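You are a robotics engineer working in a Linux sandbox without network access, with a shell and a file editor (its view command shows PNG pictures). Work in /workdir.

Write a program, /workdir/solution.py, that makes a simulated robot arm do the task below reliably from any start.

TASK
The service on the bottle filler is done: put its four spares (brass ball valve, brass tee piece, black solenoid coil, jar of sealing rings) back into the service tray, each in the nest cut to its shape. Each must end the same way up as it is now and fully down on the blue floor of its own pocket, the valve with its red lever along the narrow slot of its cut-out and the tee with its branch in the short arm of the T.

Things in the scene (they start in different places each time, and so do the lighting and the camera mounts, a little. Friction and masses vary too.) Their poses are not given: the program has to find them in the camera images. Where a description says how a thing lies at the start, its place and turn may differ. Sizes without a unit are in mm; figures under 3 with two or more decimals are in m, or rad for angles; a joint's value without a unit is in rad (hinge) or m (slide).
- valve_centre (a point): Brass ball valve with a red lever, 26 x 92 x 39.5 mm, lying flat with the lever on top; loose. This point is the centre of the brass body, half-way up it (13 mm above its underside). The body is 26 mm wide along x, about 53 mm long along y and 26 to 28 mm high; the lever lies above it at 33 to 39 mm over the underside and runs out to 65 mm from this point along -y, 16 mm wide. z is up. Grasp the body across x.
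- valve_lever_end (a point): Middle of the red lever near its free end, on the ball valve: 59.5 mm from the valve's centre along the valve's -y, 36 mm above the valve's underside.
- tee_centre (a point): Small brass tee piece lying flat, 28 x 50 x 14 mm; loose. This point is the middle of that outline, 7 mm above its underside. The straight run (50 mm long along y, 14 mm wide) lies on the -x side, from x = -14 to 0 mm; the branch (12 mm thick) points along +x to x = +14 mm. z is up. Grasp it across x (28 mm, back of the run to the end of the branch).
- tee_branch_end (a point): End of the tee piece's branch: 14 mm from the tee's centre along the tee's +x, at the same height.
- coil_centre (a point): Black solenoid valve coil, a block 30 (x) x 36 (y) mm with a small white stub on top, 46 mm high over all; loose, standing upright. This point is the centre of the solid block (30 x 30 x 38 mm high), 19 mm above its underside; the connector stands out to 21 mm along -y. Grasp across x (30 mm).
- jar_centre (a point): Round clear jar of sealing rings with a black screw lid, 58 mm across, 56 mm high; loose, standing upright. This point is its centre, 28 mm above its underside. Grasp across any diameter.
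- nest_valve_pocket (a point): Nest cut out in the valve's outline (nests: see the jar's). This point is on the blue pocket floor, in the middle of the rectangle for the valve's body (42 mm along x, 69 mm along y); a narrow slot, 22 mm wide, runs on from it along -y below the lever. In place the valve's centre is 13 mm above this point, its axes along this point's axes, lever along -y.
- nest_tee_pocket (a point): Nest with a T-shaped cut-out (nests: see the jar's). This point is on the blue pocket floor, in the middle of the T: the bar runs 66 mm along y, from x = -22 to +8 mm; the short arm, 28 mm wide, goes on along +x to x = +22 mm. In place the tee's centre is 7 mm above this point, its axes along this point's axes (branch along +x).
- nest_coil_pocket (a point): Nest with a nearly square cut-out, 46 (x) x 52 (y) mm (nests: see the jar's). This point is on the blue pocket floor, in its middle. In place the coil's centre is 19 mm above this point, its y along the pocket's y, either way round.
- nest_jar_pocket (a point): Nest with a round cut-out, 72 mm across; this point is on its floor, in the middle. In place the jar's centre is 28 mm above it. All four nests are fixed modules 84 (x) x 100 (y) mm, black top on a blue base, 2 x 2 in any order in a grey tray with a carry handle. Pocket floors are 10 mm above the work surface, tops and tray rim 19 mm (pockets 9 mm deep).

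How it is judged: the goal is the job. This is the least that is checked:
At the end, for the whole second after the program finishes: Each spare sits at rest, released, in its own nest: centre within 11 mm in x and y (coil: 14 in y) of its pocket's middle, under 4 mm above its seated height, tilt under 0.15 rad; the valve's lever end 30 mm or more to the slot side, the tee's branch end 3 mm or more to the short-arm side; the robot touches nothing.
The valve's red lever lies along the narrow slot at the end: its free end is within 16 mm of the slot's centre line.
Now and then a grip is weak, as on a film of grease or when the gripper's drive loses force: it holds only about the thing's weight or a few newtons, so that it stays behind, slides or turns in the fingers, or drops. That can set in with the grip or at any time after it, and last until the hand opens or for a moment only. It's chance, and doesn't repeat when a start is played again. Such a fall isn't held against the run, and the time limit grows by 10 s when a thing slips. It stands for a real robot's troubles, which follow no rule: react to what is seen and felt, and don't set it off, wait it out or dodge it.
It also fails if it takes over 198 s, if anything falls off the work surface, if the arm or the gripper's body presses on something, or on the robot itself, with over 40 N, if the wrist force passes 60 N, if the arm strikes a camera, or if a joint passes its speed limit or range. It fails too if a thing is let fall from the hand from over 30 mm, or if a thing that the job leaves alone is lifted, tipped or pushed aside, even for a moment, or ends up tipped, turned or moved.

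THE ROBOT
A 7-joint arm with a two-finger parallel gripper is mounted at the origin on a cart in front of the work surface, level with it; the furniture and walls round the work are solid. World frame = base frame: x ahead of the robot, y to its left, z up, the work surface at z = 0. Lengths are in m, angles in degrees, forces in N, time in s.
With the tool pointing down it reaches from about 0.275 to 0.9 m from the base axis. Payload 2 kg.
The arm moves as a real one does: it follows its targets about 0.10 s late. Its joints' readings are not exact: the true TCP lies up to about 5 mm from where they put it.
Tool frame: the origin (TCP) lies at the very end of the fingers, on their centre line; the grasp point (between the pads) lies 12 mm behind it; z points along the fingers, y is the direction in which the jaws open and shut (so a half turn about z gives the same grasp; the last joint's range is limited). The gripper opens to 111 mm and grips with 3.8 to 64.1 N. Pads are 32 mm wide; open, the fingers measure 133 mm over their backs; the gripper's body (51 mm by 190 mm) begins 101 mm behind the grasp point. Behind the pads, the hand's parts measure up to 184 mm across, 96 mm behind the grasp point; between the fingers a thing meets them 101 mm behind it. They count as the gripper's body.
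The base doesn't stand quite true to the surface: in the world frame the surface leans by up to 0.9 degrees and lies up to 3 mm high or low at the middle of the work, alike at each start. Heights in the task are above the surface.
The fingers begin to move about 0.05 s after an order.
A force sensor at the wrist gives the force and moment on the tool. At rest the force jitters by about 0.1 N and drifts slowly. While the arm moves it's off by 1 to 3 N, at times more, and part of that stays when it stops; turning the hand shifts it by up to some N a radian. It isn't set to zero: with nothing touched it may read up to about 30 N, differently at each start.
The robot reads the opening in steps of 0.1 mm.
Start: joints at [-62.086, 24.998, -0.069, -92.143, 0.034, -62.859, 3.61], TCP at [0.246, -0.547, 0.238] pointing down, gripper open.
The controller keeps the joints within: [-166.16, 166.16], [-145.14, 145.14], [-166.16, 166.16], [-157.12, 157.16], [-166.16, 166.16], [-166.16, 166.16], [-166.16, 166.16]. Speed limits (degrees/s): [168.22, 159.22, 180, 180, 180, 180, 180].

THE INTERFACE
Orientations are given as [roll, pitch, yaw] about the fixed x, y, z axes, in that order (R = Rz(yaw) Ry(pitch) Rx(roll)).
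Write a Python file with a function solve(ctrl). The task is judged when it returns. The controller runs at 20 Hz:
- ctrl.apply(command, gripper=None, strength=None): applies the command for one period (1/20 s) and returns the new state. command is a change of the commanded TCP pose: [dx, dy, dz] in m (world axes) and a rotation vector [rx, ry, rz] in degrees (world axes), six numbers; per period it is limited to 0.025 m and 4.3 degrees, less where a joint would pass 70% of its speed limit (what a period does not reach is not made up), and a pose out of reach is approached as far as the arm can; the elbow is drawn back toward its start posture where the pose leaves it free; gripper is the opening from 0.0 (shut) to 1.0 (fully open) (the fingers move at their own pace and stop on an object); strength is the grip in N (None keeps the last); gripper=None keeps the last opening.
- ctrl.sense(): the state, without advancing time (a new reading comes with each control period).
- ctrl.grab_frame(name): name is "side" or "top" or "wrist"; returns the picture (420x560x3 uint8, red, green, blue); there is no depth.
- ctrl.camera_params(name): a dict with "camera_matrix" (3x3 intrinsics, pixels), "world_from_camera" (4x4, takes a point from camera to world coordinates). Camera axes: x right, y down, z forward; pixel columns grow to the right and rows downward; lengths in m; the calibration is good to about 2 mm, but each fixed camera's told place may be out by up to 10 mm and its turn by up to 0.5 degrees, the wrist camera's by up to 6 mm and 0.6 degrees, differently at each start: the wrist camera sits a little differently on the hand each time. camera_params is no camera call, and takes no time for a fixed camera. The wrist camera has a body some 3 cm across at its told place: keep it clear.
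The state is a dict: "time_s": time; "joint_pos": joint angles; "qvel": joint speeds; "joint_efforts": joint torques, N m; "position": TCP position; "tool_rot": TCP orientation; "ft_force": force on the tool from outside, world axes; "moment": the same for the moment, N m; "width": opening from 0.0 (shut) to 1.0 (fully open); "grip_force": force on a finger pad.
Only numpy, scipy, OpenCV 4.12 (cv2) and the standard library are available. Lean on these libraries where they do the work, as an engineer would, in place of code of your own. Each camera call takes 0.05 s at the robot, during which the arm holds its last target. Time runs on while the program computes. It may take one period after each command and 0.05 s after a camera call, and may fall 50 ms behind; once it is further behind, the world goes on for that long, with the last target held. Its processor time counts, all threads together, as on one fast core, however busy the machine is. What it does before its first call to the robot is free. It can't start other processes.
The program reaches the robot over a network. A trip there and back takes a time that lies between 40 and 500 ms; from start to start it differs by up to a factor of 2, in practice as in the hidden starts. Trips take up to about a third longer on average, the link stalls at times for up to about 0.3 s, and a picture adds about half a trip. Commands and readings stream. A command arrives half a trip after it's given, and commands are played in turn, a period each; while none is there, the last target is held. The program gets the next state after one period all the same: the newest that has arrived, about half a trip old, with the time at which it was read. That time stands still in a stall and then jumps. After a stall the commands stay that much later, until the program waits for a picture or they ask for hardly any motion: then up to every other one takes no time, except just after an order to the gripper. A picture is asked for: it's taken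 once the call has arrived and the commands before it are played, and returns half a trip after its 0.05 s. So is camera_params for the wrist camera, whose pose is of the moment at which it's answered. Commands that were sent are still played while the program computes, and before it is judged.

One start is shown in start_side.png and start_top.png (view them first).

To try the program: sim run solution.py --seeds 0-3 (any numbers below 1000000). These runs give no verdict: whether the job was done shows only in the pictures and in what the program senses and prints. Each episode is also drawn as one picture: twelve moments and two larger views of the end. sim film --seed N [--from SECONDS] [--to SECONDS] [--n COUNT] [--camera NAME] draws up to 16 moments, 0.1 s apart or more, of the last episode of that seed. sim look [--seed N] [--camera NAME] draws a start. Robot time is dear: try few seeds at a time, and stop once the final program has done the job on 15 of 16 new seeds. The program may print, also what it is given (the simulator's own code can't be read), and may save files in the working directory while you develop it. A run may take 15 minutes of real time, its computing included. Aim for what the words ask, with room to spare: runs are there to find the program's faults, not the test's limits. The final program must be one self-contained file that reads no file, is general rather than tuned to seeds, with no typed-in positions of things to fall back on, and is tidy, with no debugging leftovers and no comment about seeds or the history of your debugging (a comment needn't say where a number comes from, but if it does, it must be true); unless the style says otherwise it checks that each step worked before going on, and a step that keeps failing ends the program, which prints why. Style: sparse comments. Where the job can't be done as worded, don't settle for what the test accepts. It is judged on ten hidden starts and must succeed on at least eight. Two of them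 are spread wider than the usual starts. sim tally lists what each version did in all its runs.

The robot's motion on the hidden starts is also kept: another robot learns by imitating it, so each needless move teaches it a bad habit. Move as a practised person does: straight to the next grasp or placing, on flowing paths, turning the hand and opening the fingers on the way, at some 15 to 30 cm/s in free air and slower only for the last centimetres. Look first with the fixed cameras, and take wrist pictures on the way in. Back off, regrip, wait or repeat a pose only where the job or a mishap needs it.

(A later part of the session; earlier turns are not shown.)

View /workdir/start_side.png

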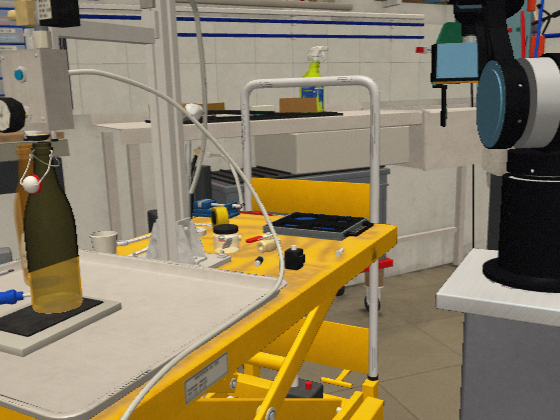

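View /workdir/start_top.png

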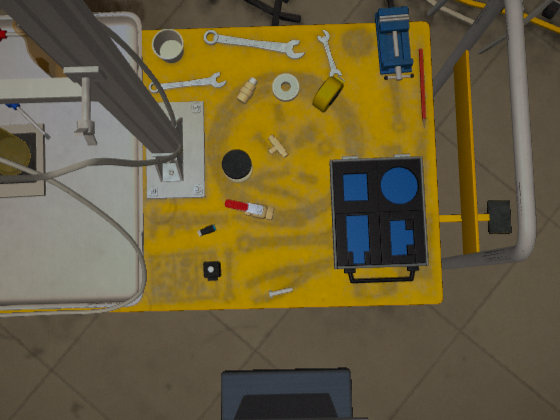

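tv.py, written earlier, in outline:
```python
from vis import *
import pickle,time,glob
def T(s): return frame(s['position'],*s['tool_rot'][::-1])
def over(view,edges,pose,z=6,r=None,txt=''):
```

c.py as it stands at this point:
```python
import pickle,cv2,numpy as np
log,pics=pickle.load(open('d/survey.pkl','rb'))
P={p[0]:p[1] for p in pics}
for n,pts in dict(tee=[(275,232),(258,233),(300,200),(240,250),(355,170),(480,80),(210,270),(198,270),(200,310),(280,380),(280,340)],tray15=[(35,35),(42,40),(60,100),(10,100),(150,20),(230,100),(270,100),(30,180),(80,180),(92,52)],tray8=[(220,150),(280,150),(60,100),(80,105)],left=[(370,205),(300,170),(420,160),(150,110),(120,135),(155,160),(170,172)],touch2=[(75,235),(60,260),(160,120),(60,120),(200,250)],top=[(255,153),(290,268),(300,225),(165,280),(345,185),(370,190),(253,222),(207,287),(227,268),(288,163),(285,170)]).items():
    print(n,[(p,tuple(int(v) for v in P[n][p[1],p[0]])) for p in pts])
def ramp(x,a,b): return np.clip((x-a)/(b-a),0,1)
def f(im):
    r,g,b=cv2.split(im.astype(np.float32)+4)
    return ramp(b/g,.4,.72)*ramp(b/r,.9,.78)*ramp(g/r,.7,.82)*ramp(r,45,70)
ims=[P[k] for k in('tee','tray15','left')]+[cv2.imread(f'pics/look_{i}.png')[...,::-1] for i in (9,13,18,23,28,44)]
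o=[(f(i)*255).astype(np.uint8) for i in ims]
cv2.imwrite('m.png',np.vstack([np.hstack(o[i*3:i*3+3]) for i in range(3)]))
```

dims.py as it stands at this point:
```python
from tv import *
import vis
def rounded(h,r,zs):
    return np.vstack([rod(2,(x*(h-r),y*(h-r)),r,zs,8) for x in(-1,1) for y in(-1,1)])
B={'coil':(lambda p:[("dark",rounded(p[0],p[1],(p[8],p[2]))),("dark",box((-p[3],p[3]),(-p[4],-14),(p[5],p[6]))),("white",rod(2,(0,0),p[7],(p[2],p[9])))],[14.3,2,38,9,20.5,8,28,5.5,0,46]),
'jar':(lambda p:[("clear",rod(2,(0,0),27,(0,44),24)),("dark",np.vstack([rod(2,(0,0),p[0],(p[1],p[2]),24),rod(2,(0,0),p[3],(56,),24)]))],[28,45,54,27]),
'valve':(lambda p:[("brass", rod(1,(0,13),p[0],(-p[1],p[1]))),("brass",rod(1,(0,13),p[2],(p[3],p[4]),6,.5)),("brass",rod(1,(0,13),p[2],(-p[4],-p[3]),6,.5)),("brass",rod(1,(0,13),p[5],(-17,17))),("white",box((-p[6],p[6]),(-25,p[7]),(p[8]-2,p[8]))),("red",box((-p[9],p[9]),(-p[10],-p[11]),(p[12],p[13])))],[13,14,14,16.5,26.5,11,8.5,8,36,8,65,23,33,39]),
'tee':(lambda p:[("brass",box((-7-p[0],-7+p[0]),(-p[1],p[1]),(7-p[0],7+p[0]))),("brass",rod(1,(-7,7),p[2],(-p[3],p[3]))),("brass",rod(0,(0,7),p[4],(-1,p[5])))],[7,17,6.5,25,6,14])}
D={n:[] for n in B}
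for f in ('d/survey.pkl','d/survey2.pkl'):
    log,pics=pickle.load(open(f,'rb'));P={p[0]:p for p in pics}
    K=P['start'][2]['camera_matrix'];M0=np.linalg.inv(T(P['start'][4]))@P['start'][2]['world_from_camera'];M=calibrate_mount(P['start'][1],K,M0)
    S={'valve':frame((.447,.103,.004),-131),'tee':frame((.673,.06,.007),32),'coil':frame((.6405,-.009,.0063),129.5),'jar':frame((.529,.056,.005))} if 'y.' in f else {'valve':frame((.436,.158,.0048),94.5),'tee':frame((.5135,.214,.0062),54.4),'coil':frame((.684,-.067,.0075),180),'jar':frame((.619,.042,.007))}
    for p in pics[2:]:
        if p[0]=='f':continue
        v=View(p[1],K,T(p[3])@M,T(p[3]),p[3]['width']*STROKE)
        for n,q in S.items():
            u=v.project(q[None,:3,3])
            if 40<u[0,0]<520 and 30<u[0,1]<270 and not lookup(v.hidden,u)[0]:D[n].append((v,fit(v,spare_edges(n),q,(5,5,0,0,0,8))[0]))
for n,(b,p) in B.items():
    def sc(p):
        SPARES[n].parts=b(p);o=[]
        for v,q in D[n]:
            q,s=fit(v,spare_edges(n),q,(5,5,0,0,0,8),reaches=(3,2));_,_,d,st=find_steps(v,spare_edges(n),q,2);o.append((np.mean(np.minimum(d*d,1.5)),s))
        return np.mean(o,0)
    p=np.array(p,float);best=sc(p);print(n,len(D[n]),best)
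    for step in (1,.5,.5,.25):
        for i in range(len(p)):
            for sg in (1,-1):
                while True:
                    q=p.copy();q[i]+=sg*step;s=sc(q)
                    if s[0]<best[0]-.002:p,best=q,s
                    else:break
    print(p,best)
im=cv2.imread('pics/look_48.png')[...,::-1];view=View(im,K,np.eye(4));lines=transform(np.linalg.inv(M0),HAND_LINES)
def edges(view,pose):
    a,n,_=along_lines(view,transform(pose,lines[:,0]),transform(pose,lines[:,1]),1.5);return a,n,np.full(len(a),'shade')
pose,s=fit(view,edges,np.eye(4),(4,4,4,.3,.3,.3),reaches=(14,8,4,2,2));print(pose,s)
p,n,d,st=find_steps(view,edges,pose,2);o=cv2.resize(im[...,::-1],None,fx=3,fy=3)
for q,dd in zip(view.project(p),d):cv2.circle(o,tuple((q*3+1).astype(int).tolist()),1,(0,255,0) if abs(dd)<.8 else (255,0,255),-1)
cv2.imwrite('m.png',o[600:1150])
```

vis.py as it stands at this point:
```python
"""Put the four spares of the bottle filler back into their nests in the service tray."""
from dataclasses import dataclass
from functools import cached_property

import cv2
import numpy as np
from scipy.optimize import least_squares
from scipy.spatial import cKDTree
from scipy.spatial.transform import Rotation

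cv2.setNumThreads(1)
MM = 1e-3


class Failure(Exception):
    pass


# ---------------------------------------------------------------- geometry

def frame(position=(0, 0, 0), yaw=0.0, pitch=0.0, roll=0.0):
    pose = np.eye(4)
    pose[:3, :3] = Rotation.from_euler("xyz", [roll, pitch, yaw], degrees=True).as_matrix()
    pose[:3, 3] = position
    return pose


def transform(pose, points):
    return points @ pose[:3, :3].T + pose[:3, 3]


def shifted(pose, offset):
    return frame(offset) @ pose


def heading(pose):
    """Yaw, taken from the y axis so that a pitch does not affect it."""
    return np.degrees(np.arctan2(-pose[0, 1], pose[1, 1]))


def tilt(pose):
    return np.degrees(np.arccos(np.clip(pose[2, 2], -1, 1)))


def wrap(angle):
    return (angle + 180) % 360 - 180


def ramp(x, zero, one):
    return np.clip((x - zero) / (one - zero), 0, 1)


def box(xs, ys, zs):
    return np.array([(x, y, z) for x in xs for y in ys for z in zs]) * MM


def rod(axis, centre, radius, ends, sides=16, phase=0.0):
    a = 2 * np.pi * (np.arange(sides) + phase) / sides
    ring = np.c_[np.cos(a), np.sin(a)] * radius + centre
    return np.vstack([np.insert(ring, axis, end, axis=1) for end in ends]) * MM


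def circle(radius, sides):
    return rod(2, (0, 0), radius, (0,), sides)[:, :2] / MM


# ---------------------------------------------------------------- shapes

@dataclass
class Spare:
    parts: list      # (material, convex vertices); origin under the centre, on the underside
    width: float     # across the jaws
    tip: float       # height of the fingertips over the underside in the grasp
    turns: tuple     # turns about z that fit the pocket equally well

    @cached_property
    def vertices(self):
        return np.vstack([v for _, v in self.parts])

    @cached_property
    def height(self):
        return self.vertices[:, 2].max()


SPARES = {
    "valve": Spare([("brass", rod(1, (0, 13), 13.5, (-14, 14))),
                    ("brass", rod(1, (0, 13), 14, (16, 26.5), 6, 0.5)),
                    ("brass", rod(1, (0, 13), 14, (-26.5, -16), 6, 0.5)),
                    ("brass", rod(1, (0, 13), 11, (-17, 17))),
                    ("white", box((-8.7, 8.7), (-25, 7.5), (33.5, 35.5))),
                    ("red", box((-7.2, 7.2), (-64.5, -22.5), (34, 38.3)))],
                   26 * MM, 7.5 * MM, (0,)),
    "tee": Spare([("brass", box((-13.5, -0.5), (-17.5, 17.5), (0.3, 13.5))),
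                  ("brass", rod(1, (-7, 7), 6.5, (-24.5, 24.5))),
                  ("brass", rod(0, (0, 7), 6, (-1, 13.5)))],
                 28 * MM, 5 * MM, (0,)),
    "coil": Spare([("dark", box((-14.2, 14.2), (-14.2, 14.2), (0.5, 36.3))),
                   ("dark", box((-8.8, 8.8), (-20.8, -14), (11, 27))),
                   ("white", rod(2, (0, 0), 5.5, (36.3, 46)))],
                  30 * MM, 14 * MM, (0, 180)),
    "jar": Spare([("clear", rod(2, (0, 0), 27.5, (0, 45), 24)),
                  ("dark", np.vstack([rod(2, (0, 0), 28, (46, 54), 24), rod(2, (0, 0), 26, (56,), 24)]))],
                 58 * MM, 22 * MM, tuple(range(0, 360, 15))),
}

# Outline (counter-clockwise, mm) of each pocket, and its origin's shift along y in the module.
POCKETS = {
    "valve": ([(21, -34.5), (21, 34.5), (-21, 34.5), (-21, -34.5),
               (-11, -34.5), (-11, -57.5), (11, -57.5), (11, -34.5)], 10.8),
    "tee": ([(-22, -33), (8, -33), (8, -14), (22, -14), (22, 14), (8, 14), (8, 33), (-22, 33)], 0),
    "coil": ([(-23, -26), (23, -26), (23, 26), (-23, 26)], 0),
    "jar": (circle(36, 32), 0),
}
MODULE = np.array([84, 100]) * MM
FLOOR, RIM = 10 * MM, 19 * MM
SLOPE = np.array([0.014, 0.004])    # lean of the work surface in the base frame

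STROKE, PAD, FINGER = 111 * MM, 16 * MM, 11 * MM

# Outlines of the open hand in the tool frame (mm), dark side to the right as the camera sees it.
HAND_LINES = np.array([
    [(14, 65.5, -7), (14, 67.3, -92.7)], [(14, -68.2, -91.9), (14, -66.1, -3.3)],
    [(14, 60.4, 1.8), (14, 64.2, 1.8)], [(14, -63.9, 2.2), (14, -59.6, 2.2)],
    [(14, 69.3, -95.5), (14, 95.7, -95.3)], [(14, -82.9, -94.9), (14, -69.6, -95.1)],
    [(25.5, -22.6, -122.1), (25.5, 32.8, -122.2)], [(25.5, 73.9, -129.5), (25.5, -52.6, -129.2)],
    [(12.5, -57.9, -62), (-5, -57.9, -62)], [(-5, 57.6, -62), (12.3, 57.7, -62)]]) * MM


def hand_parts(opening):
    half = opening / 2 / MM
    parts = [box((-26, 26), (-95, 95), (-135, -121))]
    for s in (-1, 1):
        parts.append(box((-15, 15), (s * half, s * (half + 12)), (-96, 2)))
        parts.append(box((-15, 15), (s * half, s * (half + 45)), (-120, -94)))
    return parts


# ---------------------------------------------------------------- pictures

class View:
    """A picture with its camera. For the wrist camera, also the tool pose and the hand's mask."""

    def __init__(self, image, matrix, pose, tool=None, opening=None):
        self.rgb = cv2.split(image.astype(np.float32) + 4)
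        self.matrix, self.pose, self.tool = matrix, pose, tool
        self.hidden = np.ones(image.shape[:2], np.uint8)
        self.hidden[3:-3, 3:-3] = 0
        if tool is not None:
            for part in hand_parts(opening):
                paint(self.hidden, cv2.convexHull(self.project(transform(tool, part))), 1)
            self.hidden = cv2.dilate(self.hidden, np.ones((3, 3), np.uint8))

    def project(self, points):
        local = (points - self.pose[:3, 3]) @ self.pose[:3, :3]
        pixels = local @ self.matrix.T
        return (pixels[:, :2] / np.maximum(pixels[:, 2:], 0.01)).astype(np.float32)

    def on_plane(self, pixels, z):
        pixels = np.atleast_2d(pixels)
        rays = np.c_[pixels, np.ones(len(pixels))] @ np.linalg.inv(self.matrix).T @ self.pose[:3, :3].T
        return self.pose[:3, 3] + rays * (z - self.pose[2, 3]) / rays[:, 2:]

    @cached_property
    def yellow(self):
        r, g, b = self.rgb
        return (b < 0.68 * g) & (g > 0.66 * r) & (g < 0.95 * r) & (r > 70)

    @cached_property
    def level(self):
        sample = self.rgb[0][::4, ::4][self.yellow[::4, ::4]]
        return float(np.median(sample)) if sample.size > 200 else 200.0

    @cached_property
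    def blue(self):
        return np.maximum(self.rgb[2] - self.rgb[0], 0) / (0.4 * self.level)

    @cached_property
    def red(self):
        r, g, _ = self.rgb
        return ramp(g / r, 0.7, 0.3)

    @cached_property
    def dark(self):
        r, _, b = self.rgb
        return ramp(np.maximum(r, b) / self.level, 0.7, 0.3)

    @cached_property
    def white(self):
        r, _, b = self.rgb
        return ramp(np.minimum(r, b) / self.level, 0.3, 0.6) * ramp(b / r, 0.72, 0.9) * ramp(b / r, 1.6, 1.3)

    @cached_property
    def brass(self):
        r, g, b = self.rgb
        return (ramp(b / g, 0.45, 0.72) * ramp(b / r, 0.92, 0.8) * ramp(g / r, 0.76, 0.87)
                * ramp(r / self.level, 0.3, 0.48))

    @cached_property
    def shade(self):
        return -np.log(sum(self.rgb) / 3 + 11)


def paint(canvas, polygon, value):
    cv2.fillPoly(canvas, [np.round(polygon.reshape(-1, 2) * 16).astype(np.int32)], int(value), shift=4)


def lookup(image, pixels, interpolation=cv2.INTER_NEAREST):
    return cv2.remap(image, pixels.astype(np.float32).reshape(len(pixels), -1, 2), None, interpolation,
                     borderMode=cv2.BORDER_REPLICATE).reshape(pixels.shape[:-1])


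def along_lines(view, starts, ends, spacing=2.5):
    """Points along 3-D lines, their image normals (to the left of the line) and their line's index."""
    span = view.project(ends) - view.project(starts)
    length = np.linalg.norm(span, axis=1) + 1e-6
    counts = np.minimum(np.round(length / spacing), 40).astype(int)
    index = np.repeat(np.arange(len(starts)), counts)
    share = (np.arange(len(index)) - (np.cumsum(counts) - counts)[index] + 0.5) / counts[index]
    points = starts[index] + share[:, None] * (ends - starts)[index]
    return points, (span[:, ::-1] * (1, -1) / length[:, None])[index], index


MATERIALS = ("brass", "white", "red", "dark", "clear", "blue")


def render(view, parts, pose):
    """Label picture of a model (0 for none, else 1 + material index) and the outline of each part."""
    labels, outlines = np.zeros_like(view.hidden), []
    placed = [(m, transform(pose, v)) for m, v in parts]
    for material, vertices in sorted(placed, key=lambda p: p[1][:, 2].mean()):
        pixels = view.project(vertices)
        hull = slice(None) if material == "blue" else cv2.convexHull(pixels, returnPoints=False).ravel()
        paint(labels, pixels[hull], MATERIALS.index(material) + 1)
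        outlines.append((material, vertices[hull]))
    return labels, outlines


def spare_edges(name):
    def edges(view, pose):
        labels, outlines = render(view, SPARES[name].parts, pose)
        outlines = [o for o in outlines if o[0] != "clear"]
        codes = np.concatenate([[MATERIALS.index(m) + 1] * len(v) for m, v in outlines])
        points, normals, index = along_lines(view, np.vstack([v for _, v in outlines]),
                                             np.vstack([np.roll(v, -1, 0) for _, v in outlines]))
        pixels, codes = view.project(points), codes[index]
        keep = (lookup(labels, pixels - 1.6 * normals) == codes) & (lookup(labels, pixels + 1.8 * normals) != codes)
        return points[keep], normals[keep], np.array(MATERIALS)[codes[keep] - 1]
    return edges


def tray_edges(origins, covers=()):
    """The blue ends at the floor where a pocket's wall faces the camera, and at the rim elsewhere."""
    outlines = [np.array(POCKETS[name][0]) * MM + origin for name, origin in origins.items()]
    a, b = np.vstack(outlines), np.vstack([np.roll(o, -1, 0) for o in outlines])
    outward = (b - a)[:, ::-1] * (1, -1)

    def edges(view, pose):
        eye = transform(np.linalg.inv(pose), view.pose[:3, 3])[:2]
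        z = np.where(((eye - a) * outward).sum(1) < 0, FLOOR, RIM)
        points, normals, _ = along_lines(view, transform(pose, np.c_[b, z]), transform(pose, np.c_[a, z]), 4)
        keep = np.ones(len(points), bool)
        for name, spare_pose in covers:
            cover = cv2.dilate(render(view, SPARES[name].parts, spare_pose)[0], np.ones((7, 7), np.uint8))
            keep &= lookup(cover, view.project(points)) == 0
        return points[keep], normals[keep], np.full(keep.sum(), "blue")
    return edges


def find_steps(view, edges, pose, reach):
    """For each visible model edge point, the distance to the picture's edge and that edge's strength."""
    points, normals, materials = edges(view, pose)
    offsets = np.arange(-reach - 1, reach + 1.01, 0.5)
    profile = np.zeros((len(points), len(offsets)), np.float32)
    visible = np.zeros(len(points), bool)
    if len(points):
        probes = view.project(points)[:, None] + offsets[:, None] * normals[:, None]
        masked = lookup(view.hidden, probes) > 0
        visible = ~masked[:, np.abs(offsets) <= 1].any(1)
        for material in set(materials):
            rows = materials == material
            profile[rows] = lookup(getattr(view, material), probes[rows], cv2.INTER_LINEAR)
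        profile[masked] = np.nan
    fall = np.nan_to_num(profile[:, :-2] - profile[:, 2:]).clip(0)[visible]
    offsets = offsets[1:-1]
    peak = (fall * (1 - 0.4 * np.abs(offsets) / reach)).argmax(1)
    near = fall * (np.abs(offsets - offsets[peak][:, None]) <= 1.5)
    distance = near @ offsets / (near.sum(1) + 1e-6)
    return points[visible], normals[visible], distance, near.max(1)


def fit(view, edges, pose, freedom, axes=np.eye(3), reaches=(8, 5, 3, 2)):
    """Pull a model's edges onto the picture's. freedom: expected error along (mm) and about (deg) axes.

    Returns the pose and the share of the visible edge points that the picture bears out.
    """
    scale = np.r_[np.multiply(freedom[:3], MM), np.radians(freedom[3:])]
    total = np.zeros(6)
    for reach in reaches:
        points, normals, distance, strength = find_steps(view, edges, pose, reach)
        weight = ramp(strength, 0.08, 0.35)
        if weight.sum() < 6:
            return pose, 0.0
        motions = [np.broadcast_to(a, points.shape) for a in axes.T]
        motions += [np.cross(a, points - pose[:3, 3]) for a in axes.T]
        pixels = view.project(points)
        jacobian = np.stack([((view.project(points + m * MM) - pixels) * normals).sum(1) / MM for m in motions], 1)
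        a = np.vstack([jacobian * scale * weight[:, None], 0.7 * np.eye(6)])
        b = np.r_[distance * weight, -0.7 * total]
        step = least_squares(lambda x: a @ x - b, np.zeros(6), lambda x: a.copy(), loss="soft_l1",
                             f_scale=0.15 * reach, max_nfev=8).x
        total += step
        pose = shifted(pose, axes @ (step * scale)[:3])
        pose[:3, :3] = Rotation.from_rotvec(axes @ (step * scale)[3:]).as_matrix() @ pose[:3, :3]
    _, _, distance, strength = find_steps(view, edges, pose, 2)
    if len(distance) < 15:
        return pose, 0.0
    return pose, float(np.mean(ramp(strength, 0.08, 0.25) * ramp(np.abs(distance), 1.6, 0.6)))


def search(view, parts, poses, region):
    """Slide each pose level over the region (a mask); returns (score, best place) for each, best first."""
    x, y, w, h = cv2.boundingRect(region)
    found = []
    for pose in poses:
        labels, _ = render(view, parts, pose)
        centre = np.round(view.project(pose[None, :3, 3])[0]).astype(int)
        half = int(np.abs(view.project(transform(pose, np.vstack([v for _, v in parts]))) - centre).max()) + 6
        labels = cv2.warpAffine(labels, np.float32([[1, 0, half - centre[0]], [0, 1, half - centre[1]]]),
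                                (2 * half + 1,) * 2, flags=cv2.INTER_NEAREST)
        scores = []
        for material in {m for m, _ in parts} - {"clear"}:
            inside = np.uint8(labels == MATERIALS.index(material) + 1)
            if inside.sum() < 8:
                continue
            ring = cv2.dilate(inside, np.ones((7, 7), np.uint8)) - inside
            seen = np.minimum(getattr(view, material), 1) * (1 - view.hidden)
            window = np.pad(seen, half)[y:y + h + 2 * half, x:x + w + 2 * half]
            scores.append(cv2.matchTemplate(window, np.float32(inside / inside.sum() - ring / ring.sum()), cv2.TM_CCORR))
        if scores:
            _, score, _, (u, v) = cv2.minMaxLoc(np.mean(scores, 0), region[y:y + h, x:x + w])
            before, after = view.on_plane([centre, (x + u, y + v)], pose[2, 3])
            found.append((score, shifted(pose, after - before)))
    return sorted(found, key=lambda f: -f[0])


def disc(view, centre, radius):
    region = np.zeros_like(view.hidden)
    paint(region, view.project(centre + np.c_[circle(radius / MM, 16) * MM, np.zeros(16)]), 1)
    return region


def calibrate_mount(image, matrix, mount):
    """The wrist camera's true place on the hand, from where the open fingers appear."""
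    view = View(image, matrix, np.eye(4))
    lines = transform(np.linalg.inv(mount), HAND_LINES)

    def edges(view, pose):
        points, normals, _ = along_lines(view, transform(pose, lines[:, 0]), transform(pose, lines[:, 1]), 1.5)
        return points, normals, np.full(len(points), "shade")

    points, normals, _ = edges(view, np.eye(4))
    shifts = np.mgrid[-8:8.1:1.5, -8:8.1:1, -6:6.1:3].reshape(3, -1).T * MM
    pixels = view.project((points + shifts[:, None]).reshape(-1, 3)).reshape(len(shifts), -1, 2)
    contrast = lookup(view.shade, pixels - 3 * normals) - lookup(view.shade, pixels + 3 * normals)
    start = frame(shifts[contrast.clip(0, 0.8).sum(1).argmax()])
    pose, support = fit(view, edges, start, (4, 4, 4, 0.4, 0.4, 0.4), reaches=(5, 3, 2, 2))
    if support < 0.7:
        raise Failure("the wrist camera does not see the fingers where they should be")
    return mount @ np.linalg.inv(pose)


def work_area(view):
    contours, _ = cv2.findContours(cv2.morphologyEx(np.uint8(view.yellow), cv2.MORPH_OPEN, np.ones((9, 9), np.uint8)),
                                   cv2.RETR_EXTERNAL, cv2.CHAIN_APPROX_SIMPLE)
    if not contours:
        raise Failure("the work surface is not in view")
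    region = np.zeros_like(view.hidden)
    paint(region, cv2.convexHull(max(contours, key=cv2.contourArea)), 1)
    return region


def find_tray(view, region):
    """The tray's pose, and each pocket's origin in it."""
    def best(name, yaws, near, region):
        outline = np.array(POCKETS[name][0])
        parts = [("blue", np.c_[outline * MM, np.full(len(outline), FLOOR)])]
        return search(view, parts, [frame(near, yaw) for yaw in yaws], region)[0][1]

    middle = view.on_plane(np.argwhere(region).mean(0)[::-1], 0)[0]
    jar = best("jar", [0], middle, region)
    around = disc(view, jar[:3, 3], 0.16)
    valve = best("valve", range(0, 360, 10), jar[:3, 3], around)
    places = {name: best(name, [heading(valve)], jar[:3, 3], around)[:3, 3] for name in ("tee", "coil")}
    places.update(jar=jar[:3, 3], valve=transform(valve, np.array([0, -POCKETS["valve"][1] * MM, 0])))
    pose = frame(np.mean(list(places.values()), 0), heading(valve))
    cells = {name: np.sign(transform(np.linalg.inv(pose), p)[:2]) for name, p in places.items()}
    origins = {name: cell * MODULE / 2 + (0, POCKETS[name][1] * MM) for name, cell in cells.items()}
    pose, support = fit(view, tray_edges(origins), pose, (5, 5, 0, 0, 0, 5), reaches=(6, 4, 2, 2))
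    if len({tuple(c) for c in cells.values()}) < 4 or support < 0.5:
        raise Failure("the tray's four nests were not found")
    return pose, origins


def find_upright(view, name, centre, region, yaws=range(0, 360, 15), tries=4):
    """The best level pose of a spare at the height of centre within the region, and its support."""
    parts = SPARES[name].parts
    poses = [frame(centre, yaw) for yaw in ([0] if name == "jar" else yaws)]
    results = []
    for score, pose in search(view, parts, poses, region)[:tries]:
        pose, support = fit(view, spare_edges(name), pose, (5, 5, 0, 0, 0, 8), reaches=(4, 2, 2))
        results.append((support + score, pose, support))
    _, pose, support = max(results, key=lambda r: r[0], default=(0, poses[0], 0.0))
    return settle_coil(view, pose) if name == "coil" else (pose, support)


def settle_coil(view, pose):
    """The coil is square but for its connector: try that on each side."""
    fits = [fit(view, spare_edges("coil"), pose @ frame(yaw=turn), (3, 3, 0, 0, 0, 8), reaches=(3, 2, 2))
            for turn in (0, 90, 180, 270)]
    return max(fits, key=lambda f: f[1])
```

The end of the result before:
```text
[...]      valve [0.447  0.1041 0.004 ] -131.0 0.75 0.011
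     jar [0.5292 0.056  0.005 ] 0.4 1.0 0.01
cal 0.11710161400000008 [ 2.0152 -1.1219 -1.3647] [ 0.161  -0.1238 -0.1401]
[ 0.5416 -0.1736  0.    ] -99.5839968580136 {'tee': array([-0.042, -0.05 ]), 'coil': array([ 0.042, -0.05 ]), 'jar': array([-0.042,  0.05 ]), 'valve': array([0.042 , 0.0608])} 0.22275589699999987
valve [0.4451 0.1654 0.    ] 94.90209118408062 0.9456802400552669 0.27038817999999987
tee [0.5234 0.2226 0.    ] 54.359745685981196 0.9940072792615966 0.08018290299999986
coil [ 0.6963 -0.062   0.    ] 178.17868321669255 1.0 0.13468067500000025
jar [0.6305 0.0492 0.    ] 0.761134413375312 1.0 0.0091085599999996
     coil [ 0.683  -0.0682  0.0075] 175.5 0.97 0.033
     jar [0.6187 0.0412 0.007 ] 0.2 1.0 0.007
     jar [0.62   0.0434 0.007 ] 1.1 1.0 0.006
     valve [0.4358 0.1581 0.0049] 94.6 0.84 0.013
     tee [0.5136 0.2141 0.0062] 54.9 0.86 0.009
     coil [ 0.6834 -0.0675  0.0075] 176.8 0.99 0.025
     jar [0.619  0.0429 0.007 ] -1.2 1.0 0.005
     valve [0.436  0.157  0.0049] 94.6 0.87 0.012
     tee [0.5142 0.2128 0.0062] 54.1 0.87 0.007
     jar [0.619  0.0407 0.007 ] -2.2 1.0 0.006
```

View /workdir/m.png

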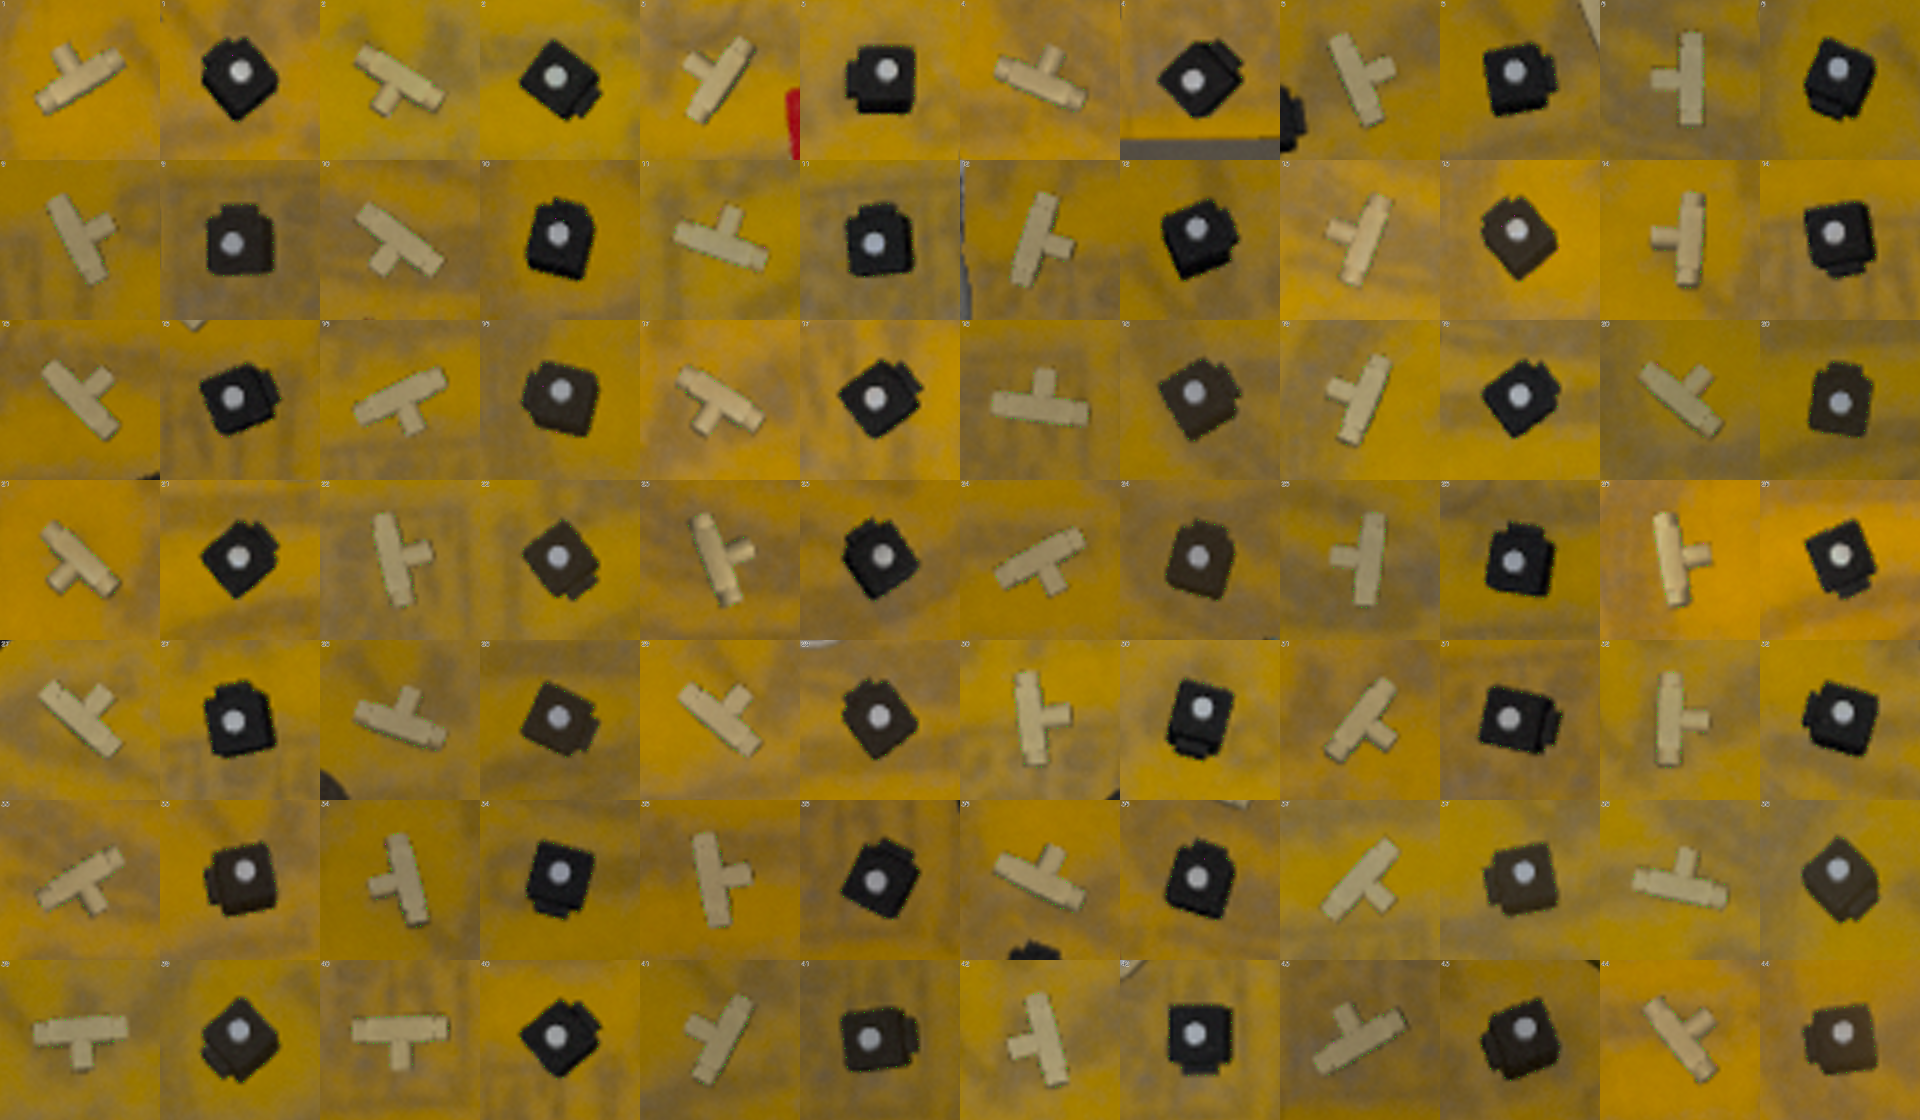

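```bash
cd /workdir; cat > hl.py <<'E'
from tv import *
import vis
log,pics=pickle.load(open('d/survey.pkl','rb'));P={p[0]:p for p in pics}
K=P['start'][2]['camera_matrix'];M0=np.linalg.inv(T(P['start'][4]))@P['start'][2]['world_from_camera']
Ms=calibrate_mount(P['start'][1],K,M0);c=Ms[:3,3]
ims=[cv2.imread(f'pics/look_{i}.png')[...,::-1] for i in range(45,69)]
V=[View(im,K,np.eye(4)) for im in ims];Q=[np.linalg.inv(calibrate_mount(im,K,M0))@M0 for im in ims]
G=[0,0,0,0,1,1,2,3,4,4]
def L(k): return c+(HAND_LINES-c)*np.r_[1,k][G][:,None,None]
def sc(k,pr=False):
    lines=transform(np.linalg.inv(M0),L(k));o=[];m=[]
    def edges(view,pose):
        a,n,_=along_lines(view,transform(pose,lines[:,0]),transform(pose,lines[:,1]),1.5);return a,n,np.full(len(a),'shade')
    for v,q in zip(V,Q):
        q,s=fit(v,edges,q,(4,4,4,.4,.4,.4),reaches=(5,3,2));d=find_steps(v,edges,q,2)[2];o.append(np.mean(np.minimum(d*d,2)))
        M=M0@np.linalg.inv(q);m.append([*(M-M0)[:3,3]*1e3,*Rotation.from_matrix(M0[:3,:3].T@M[:3,:3]).as_rotvec(degrees=True),s])
    if pr:print(np.round(m,2),np.mean(m,0),np.std(m,0))
    return np.mean(o)
k=np.ones(4);best=sc(k);print(best)
for step in (.08,.04,.02,.01):
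    for i in range(4):
        for sg in(1,-1):
            while True:
                q=k.copy();q[i]+=sg*step;s=sc(q)
                if s<best-.0005:k,best=q,s
                else:break
    print(k,best)
sc(k,1);print((L(k)*1e3).round(1).tolist())
log2,pics2=pickle.load(open('d/survey2.pkl','rb'));P2={p[0]:p for p in pics2};M2=calibrate_mount(P2['start'][1],K,M0)
def grid(p,M):
    v=View(p[1],K,T(p[3])@M);o=cv2.resize(p[1][...,::-1],None,fx=1.6,fy=1.6)
    for (x0,x1,y0,y1,z0,z1) in [(.662,.702,.178,.218,.02,.2),(.425,.451,-.378,-.352,-.1,.2)]:
        for x in(x0,x1):
            for y in(y0,y1):
                u=v.project(np.array([[x,y,z] for z in np.linspace(z0,z1,30)]))*1.6
                for q in u:
                    if abs(q).max()<2000:cv2.circle(o,tuple(q.astype(int).tolist()),1,(0,0,255),-1)
    return o[:530]
sheet([grid(P['left'],Ms),grid(P['jar'],Ms),grid(P2['g'],M2),grid(P2['a'],M2),grid(P['touch3'],Ms),grid(P2['b'],M2)],2)
E
python3 hl.py
```

View /workdir/m.png

```text
0.16671631407005813
[0.92 1.   1.   1.  ] 0.055910992932955615
[0.88 1.   1.   1.  ] 0.05395673620887382
[0.9  1.   1.   1.02] 0.04521923813686945
[0.9  1.01 1.   1.02] 0.044105388466648444
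[[-0.24  3.86  0.43  0.21  0.01  0.43  1.  ]
 [ 1.96 -1.04 -1.35  0.18 -0.15 -0.13  1.  ]
 [-2.95 -1.56  2.03  0.32  0.37  0.19  1.  ]
 [-3.83 -0.37 -4.9   0.2   0.04  0.53  1.  ]
 [-6.35 -2.22 -2.5   0.    0.07 -0.1   1.  ]
 [-2.45 -2.78  3.8   0.35  0.24  0.34  1.  ]
 [-2.96  1.55  0.73  0.54 -0.07  0.44  1.  ]
 [-1.15  1.56  0.78  0.3  -0.07 -0.23  1.  ]
 [-1.48 -2.66  1.77 -0.26 -0.09  0.16  1.  ]
 [ 1.03  2.3  -3.43  0.16  0.41  0.3   0.99]
 [ 2.01 -1.25 -2.7   0.29 -0.37  0.01  1.  ]
 [-4.34 -0.76  3.5   0.21  0.3   0.08  1.  ]
 [-1.38 -3.5   2.58 -0.16 -0.06 -0.05  1.  ]
 [ 0.56 -2.4   0.75 -0.01  0.24  0.21  1.  ]
 [-4.08  3.79  2.86  0.58  0.44  0.09  0.98]
 [ 0.55  0.96  2.55  0.28 -0.15  0.07  1.  ]
 [-5.62  0.26  3.71  0.12 -0.   -0.29  0.99]
 [ 1.05 -1.75  3.56  0.21  0.1  -0.1   1.  ]
 [-0.05  1.61  0.01 -0.21  0.29 -0.27  1.  ]
 [-3.09 -1.51  1.63  0.4   0.33  0.28  0.98]
 [-3.96 -0.25  1.39  0.04 -0.17  0.11  0.99]
 [ 0.23 -0.75 -2.07 -0.06 -0.1   0.42  1.  ]
 [-1.55 -0.96  4.14  0.46 -0.07 -0.06  1.  ]
 [-6.46  3.71 -1.83 -0.1   0.22  0.4   1.  ]] [-1.8563 -0.1731  0.7264  0.1696  0.0727  0.1176  0.9957] [2.4861 2.1056 2.5114 0.2217 0.2117 0.2357 0.0059]
[[[14.0, 65.5, -7.0], [14.0, 67.3, -92.7]], [[14.0, -68.2, -91.9], [14.0, -66.1, -3.3]], [[14.0, 60.4, 1.8], [14.0, 64.2, 1.8]], [[14.0, -63.9, 2.2], [14.0, -59.6, 2.2]], [[20.1, 63.2, -105.5], [20.1, 87.0, -105.3]], [[20.1, -73.7, -105.0], [20.1, -61.8, -105.1]], [[25.0, -22.9, -121.4], [25.0, 33.0, -121.5]], [[25.5, 73.9, -129.5], [25.5, -52.6, -129.2]], [[11.2, -59.2, -59.3], [-6.6, -59.2, -59.3]], [[-6.6, 58.6, -59.3], [11.0, 58.7, -59.3]]]
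```

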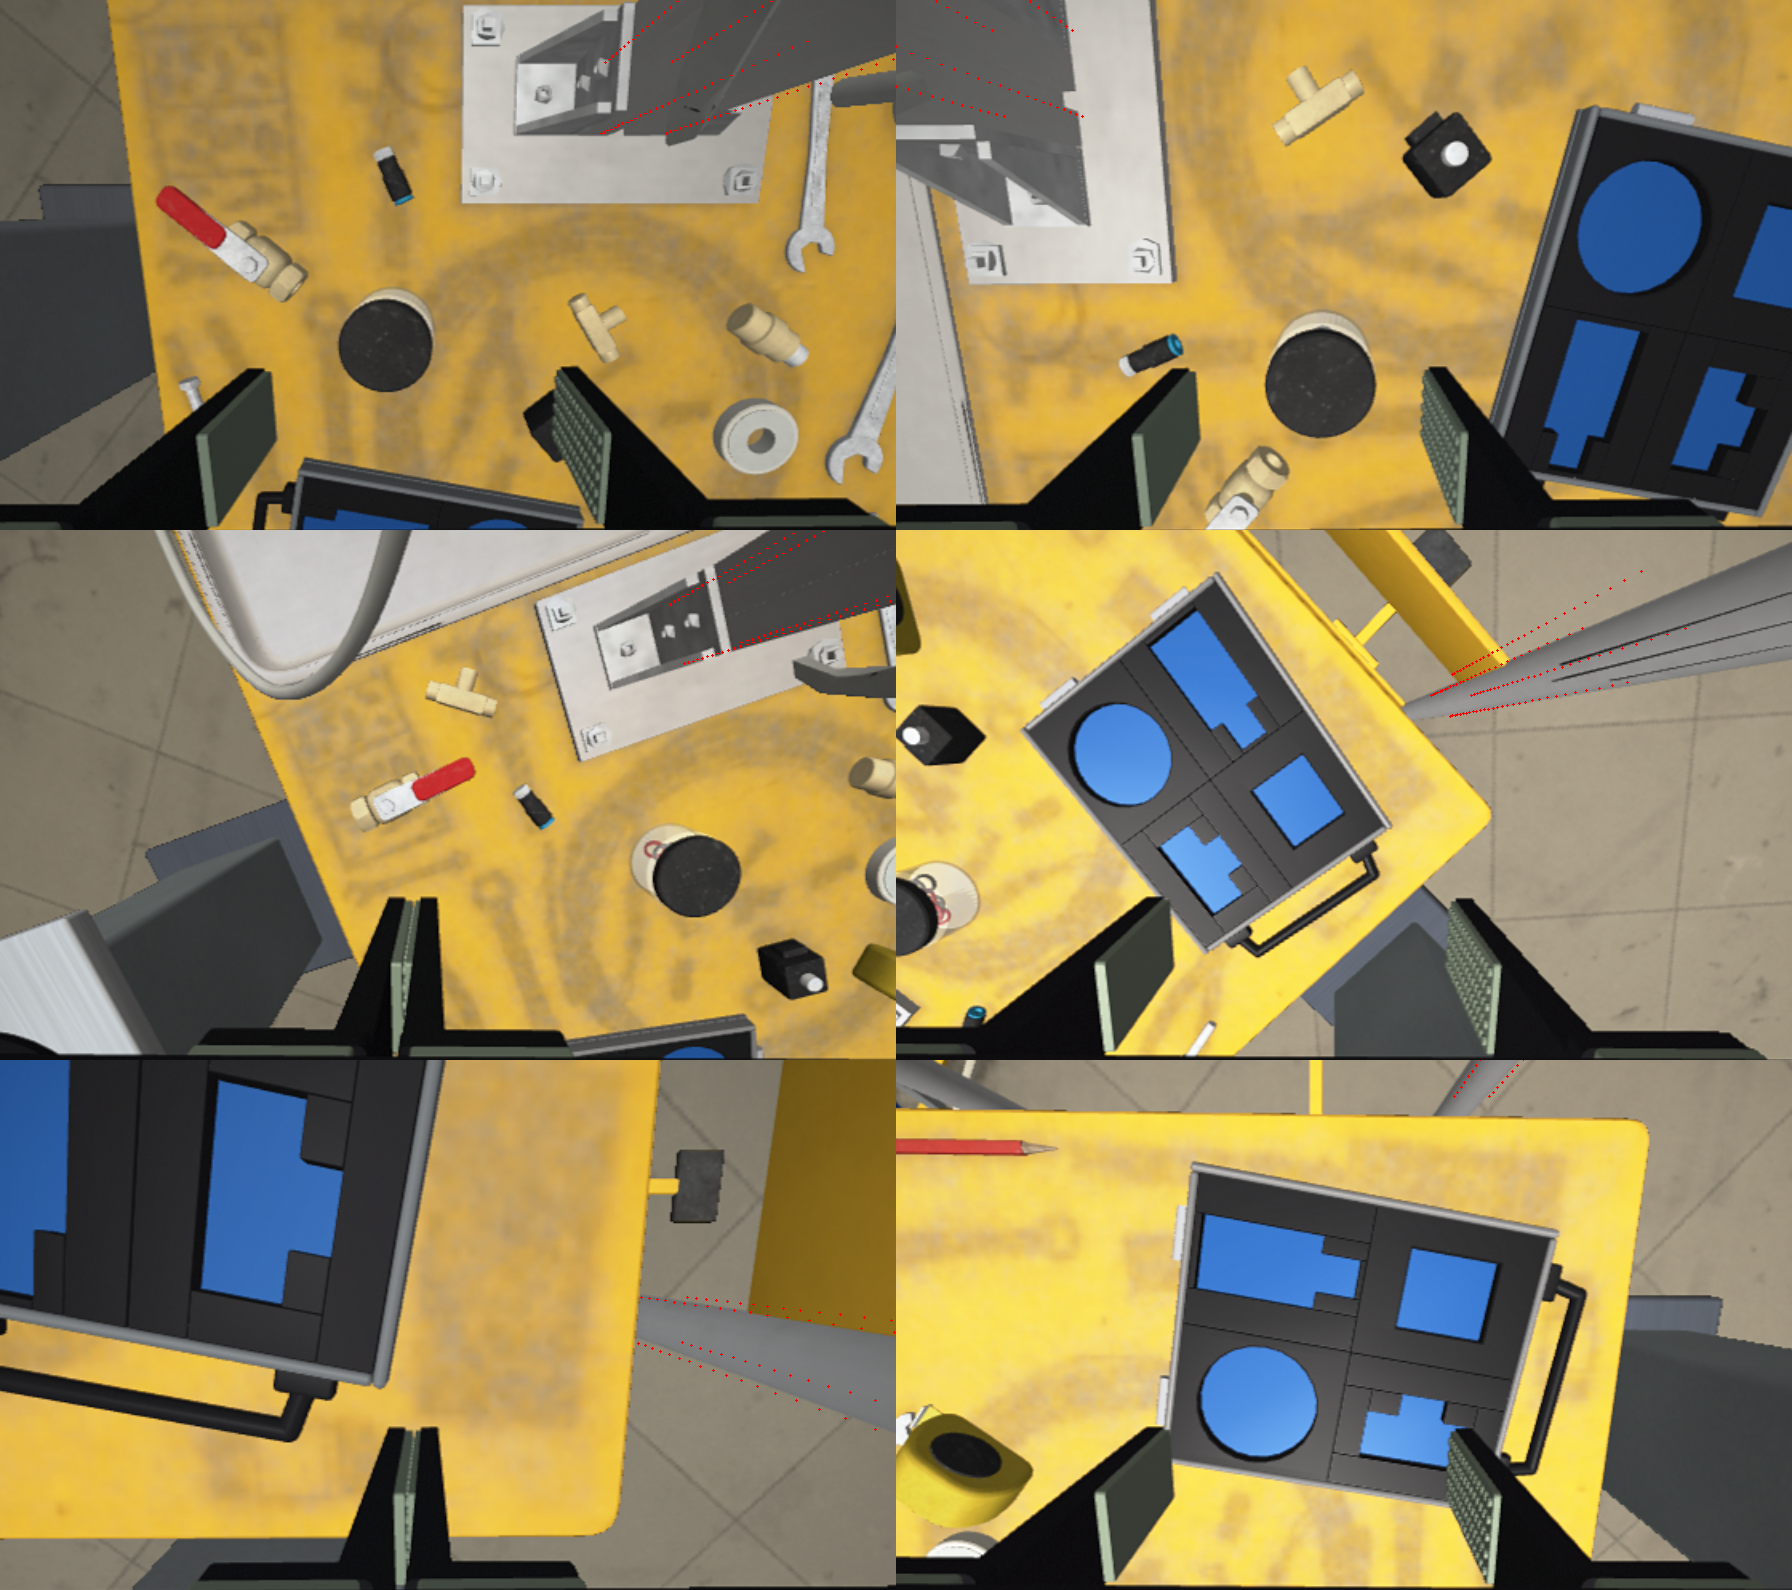

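```bash
cd /workdir; python3 - <<'E'
s=open('vis.py').read()
a=s.index('HAND_LINES = ');b=s.index('def hand_parts')
s=s[:a]+'''HAND_LINES = np.array([
    [(14, 65.5, -7), (14, 67.3, -92.7)], [(14, -68.2, -91.9), (14, -66.1, -3.3)],
    [(14, 60.4, 1.8), (14, 64.2, 1.8)], [(14, -63.9, 2.2), (14, -59.6, 2.2)],
    [(20.1, 63.2, -105.5), (20.1, 87, -105.3)], [(20.1, -73.7, -105), (20.1, -61.8, -105.1)],
    [(25, -22.9, -121.4), (25, 33, -121.5)], [(25.5, 73.9, -129.5), (25.5, -52.6, -129.2)],
    [(11.2, -59.2, -59.3), (-6.6, -59.2, -59.3)], [(-6.6, 58.6, -59.3), (11, 58.7, -59.3)]]) * MM


'''+s[b:]
s=s.replace("(s * half, s * (half + 12)), (-96, 2)","(s * half, s * (half + 11)), (-106, 2)").replace("box((-15, 15), (s * half, s * (half + 45)), (-120, -94))","box((-20, 20), (s * half, s * (half + 40)), (-120, -105))")
open('vis.py','w').write(s)
E
cat > ik.py <<'E'
from tv import *
AX=np.array([[0,0,1],[0,1,0],[0,0,1],[0,-1,0],[0,0,1],[0,-1,0],[0,0,1.]])
L=np.array([[0,.09,0],[0,0,.5282],[0,-.078,0],[0,0,.4222],[0,-.05,0],[0,0,.3552],[0,0,0]])
def fk(q):
    p=np.array([0,0,.3076]);R=np.eye(3);ps=[];ax=[]
    for i in range(7):
        ps.append(p);ax.append(R@AX[i]);R=R@cv2.Rodrigues(AX[i]*q[i])[0];p=p+R@L[i]
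    ax=np.array(ax);return p,R@np.diag([-1,-1,1]),np.vstack([np.cross(ax,p-np.array(ps)).T,ax.T])
q0=np.radians([-62.086,24.998,-0.069,-92.143,0.034,-62.859,3.61])
D=[pickle.load(open(f,'rb')) for f in('d/survey.pkl','d/survey2.pkl')]
def sim(k,mask,w,pr=False):
    E=[]
    for log,pics in D:
        q=q0.copy();last=None;seen=set()
        for c,s in log:
            if last is not None and abs(c-last).max()>1e-9:
                Tg=frame(c[:3],c[3],0,180)
                for it in range(2):
                    p,R,J=fk(q);e=np.r_[Tg[:3,3]-p,cv2.Rodrigues(Tg[:3,:3]@R.T)[0].ravel()]
                    Ji=w[:,None]*np.linalg.pinv(J*w);q=q+Ji@e+(it==0)*k*(np.eye(7)-Ji@J)@(mask*(q0-q))
            last=c
            for p in pics[2:]:
                if p[0] not in seen and np.linalg.norm(p[3]['position']-c[:3])<.0035 and abs(wrap(p[3]['tool_rot'][2]-c[3]))<.25 and p[0][:5]!='touch':
                    seen.add(p[0]);E.append(np.degrees(q[2])-p[3]['joint_pos'][2])
                    if pr:print(p[0],np.degrees(q).round(1),p[3]['joint_pos'].round(1))
    return np.array(E)
for name,mask in(('all',np.ones(7)),('j3',np.eye(7)[2]),('not7',np.r_[np.ones(6),0]),('not17',np.r_[0,np.ones(5),0])):
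    for k in(0,.01,.03,.1,.3):
        e=sim(k,mask,np.ones(7));print(name,k,e.round(0),e.std().round(1))
E
python3 ik.py
```

```text
all 0 [11. 13. 27. 40. 45. 37. 35. 34. 26.  8.  9.  5. 25. 28. 31. 40.] 12.4
all 0.01 [11. 13. 27. 39. 44. 33. 30. 28. 18.  8.  8. -0. 16. 19. 23. 32.] 11.9
all 0.03 [12. 13. 26. 38. 42. 30. 26. 25. 14.  8.  7. -7. 16. 20. 23. 34.] 12.3
all 0.1 [ 11.  12.  26.  37.  41.  26.  24.  23.  13.   8.   3. -13.  18.  21.  23.  36.] 13.3
all 0.3 [ 11.  11.  26.  36.  40.  24.  24.  23.  12.   7.  -1. -15.  18.  21.  23.  37.] 13.8
j3 0 [11. 13. 27. 40. 45. 37. 35. 34. 26.  8.  9.  5. 25. 28. 31. 40.] 12.4
j3 0.01 [ 9. 10. 20. 27. 29. 19. 16. 15.  6.  7.  7.  4. 19. 20. 17. 20.] 7.1
j3 0.03 [ 6.  6. 10. 12. 11.  6.  5.  5. -1.  5.  4.  4. 10.  9.  7.  8.] 3.1
j3 0.1 [-1. -1. -4. -5. -3.  6.  7.  2.  2.  1.  1. 11. -6. -3.  3.  1.] 4.5
j3 0.3 [ -7.  -6. -13. -10.  -3.  14.   7.  -3.   8.  -3.   1.  19. -12.  -3.   3.  -3.] 8.6
not7 0 [11. 13. 27. 40. 45. 37. 35. 34. 26.  8.  9.  5. 25. 28. 31. 40.] 12.4
not7 0.01 [11. 13. 23. 31. 35. 30. 30. 28. 21.  8. 11. 13. 35. 35. 36. 44.] 10.6
not7 0.03 [11. 12. 16. 21. 27. 32. 33. 28. 23.  9. 14. 24. 27. 27. 34. 38.] 8.7
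not7 0.1 [10. 11.  6. 16. 27. 41. 36. 23. 29. 10. 18. 36. 15. 23. 35. 33.] 10.9
not7 0.3 [ 9. 10.  2. 18. 31. 45. 33. 18. 33. 11. 21. 41. 12. 28. 35. 31.] 12.4
not17 0 [11. 13. 27. 40. 45. 37. 35. 34. 26.  8.  9.  5. 25. 28. 31. 40.] 12.4
not17 0.01 [ 7.  8. 15. 21. 23. 13. 10.  9.  2.  5.  5.  3. 17. 17. 12. 14.] 6.0
not17 0.03 [ 2.  2.  3.  3.  3.  0.  0.  0. -0.  1.  1.  4.  5.  3.  1.  2.] 1.5
not17 0.1 [ -7.  -6. -11. -11.  -8.   5.   4.  -1.   7.  -5.  -3.  13. -10.  -7.  -1.  -5.] 6.6
not17 0.3 [-12.  -9. -16. -13.  -7.  10.   3.  -4.  12.  -9.  -0.  18. -14.  -5.  -1. -10.] 9.7
```

```bash
cd /workdir; sed -i '/^for name,mask/,$d' ik.py; cat >> ik.py <<'E'
if __name__=='__main__':
  for mask in([0,1,1,1,1,1,0],[0,0,1,0,1,0,0],[0,1,1,1,1,0,0]):
    for k in(.025,.03,.035,.04):
        e=sim(k,np.array(mask),np.ones(7));print(mask,k,e.round(0),np.sqrt((e**2).mean()).round(1))
  sim(.035,np.array([0,1,1,1,1,1,0]),np.ones(7),1)
E
python3 ik.py
```

```text
[0, 1, 1, 1, 1, 1, 0] 0.025 [ 3.  3.  5.  6.  6.  1.  1.  1. -1.  2.  1.  3.  8.  6.  2.  3.] 4.0
[0, 1, 1, 1, 1, 1, 0] 0.03 [ 2.  2.  3.  3.  3.  0.  0.  0. -0.  1.  1.  4.  5.  3.  1.  2.] 2.4
[0, 1, 1, 1, 1, 1, 0] 0.035 [ 1.  1.  1.  1.  0. -0.  0.  0.  1.  1. -0.  5.  3.  1.  0.  1.] 1.5
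[0, 1, 1, 1, 1, 1, 0] 0.04 [-0. -0. -1. -1. -2. -0.  0.  0.  1. -0. -1.  6.  1. -0. -0. -0.] 1.6
[0, 0, 1, 0, 1, 0, 0] 0.025 [ 6.  6.  7.  9.  9.  6.  5.  4. -1.  5.  5.  6. 10.  8.  6.  8.] 6.7
[0, 0, 1, 0, 1, 0, 0] 0.03 [ 5.  5.  5.  6.  6.  5.  5.  4. -0.  5.  4.  6.  8.  6.  5.  6.] 5.3
[0, 0, 1, 0, 1, 0, 0] 0.035 [ 5.  4.  3.  4.  4.  4.  5.  3. -0.  4.  4.  7.  5.  4.  4.  6.] 4.3
[0, 0, 1, 0, 1, 0, 0] 0.04 [4. 3. 2. 2. 2. 4. 5. 3. 0. 4. 3. 8. 3. 2. 4. 5.] 3.8
[0, 1, 1, 1, 1, 0, 0] 0.025 [ 3.  3.  5.  6.  6.  2.  1.  2. -0.  2.  2.  4.  8.  6.  3.  3.] 4.0
[0, 1, 1, 1, 1, 0, 0] 0.03 [2. 2. 2. 3. 2. 1. 1. 1. 1. 1. 1. 5. 5. 3. 2. 2.] 2.6
[0, 1, 1, 1, 1, 0, 0] 0.035 [1. 1. 0. 0. 0. 1. 1. 1. 1. 1. 0. 6. 3. 1. 1. 1.] 1.8
[0, 1, 1, 1, 1, 0, 0] 0.04 [-0. -0. -1. -1. -2.  1.  2.  1.  2. -0. -1.  6.  1. -0.  1.  1.] 1.9
tray15 [ -20.4   21.7   10.1 -111.7   -5.1  -47.    -7.4] [ -20.    21.8    9.6 -111.5   -4.9  -47.1   -7.7]
tray8 [ -17.    31.5    7.6 -107.4   -5.9  -41.5   -6. ] [ -16.4   31.6    6.8 -107.    -5.4  -41.5   -6.5]
tray8b [ -23.9   30.5   16.9 -109.7  -12.9  -41.6  -89.4] [ -23.4   30.5   16.3 -109.5  -12.4  -41.6  -90. ]
left [   1.5   23.6   11.1 -106.9   -5.8  -50.   -74.6] [   2.2   23.6   10.4 -106.6   -5.4  -50.2  -74.7]
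left2 [  15.2   17.2   -0.4 -117.5    0.2  -45.3  -45.3] [  15.2   17.2   -0.5 -117.5    0.2  -45.4  -45.4]
valve [  31.9   30.   -17.8 -116.1   15.1  -36.    44. ] [  31.5   29.9  -17.4 -116.1   14.7  -36.    44.4]
jar [  13.    29.2   -3.5 -107.2    2.5  -43.6    8. ] [  13.1   29.2   -3.7 -107.2    2.6  -43.7    7.9]
coil [ -2.   36.8   7.3 -95.   -5.8 -48.6 -32.3] [ -1.7  36.9   7.  -94.9  -5.6 -48.6 -32.6]
tee [ 14.2  45.1 -10.  -84.6   9.1 -51.1  61.3] [ 14.4  45.3 -10.6 -84.4   9.7 -51.3  60.9]
a [ -24.7   15.1    5.4 -112.9   -1.8  -52.    26.5] [ -24.    15.4    4.8 -112.5   -1.7  -52.1   26.8]
b [  -8.9   29.8   -3.5 -102.4    2.3  -47.9   76.5] [  -9.1   29.7   -3.4 -102.3    2.3  -48.    76.5]
c [   5.6   33.5  -17.2 -101.1   12.8  -47.4  165.2] [  8.6  35.1 -22.  -99.9  16.8 -48.3 162. ]
d [  -8.8   25.9   17.  -104.9   -9.5  -50.6  -27.1] [  -6.4   26.2   13.8 -104.1   -7.9  -50.7  -28.9]
e [  18.8   27.1    0.3 -116.    -0.2  -36.9   19.2] [  19.7   27.3   -1.  -115.7    0.8  -37.1   18.2]
f [  27.6   29.1   -3.2 -112.5    2.5  -38.4   22.9] [  28.1   29.2   -3.4 -112.3    2.6  -38.6   23.1]
g [  14.6   13.7    6.  -115.1   -1.8  -51.3  -48.3] [  15.2   13.6    5.3 -115.    -1.6  -51.4  -48.7]
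```

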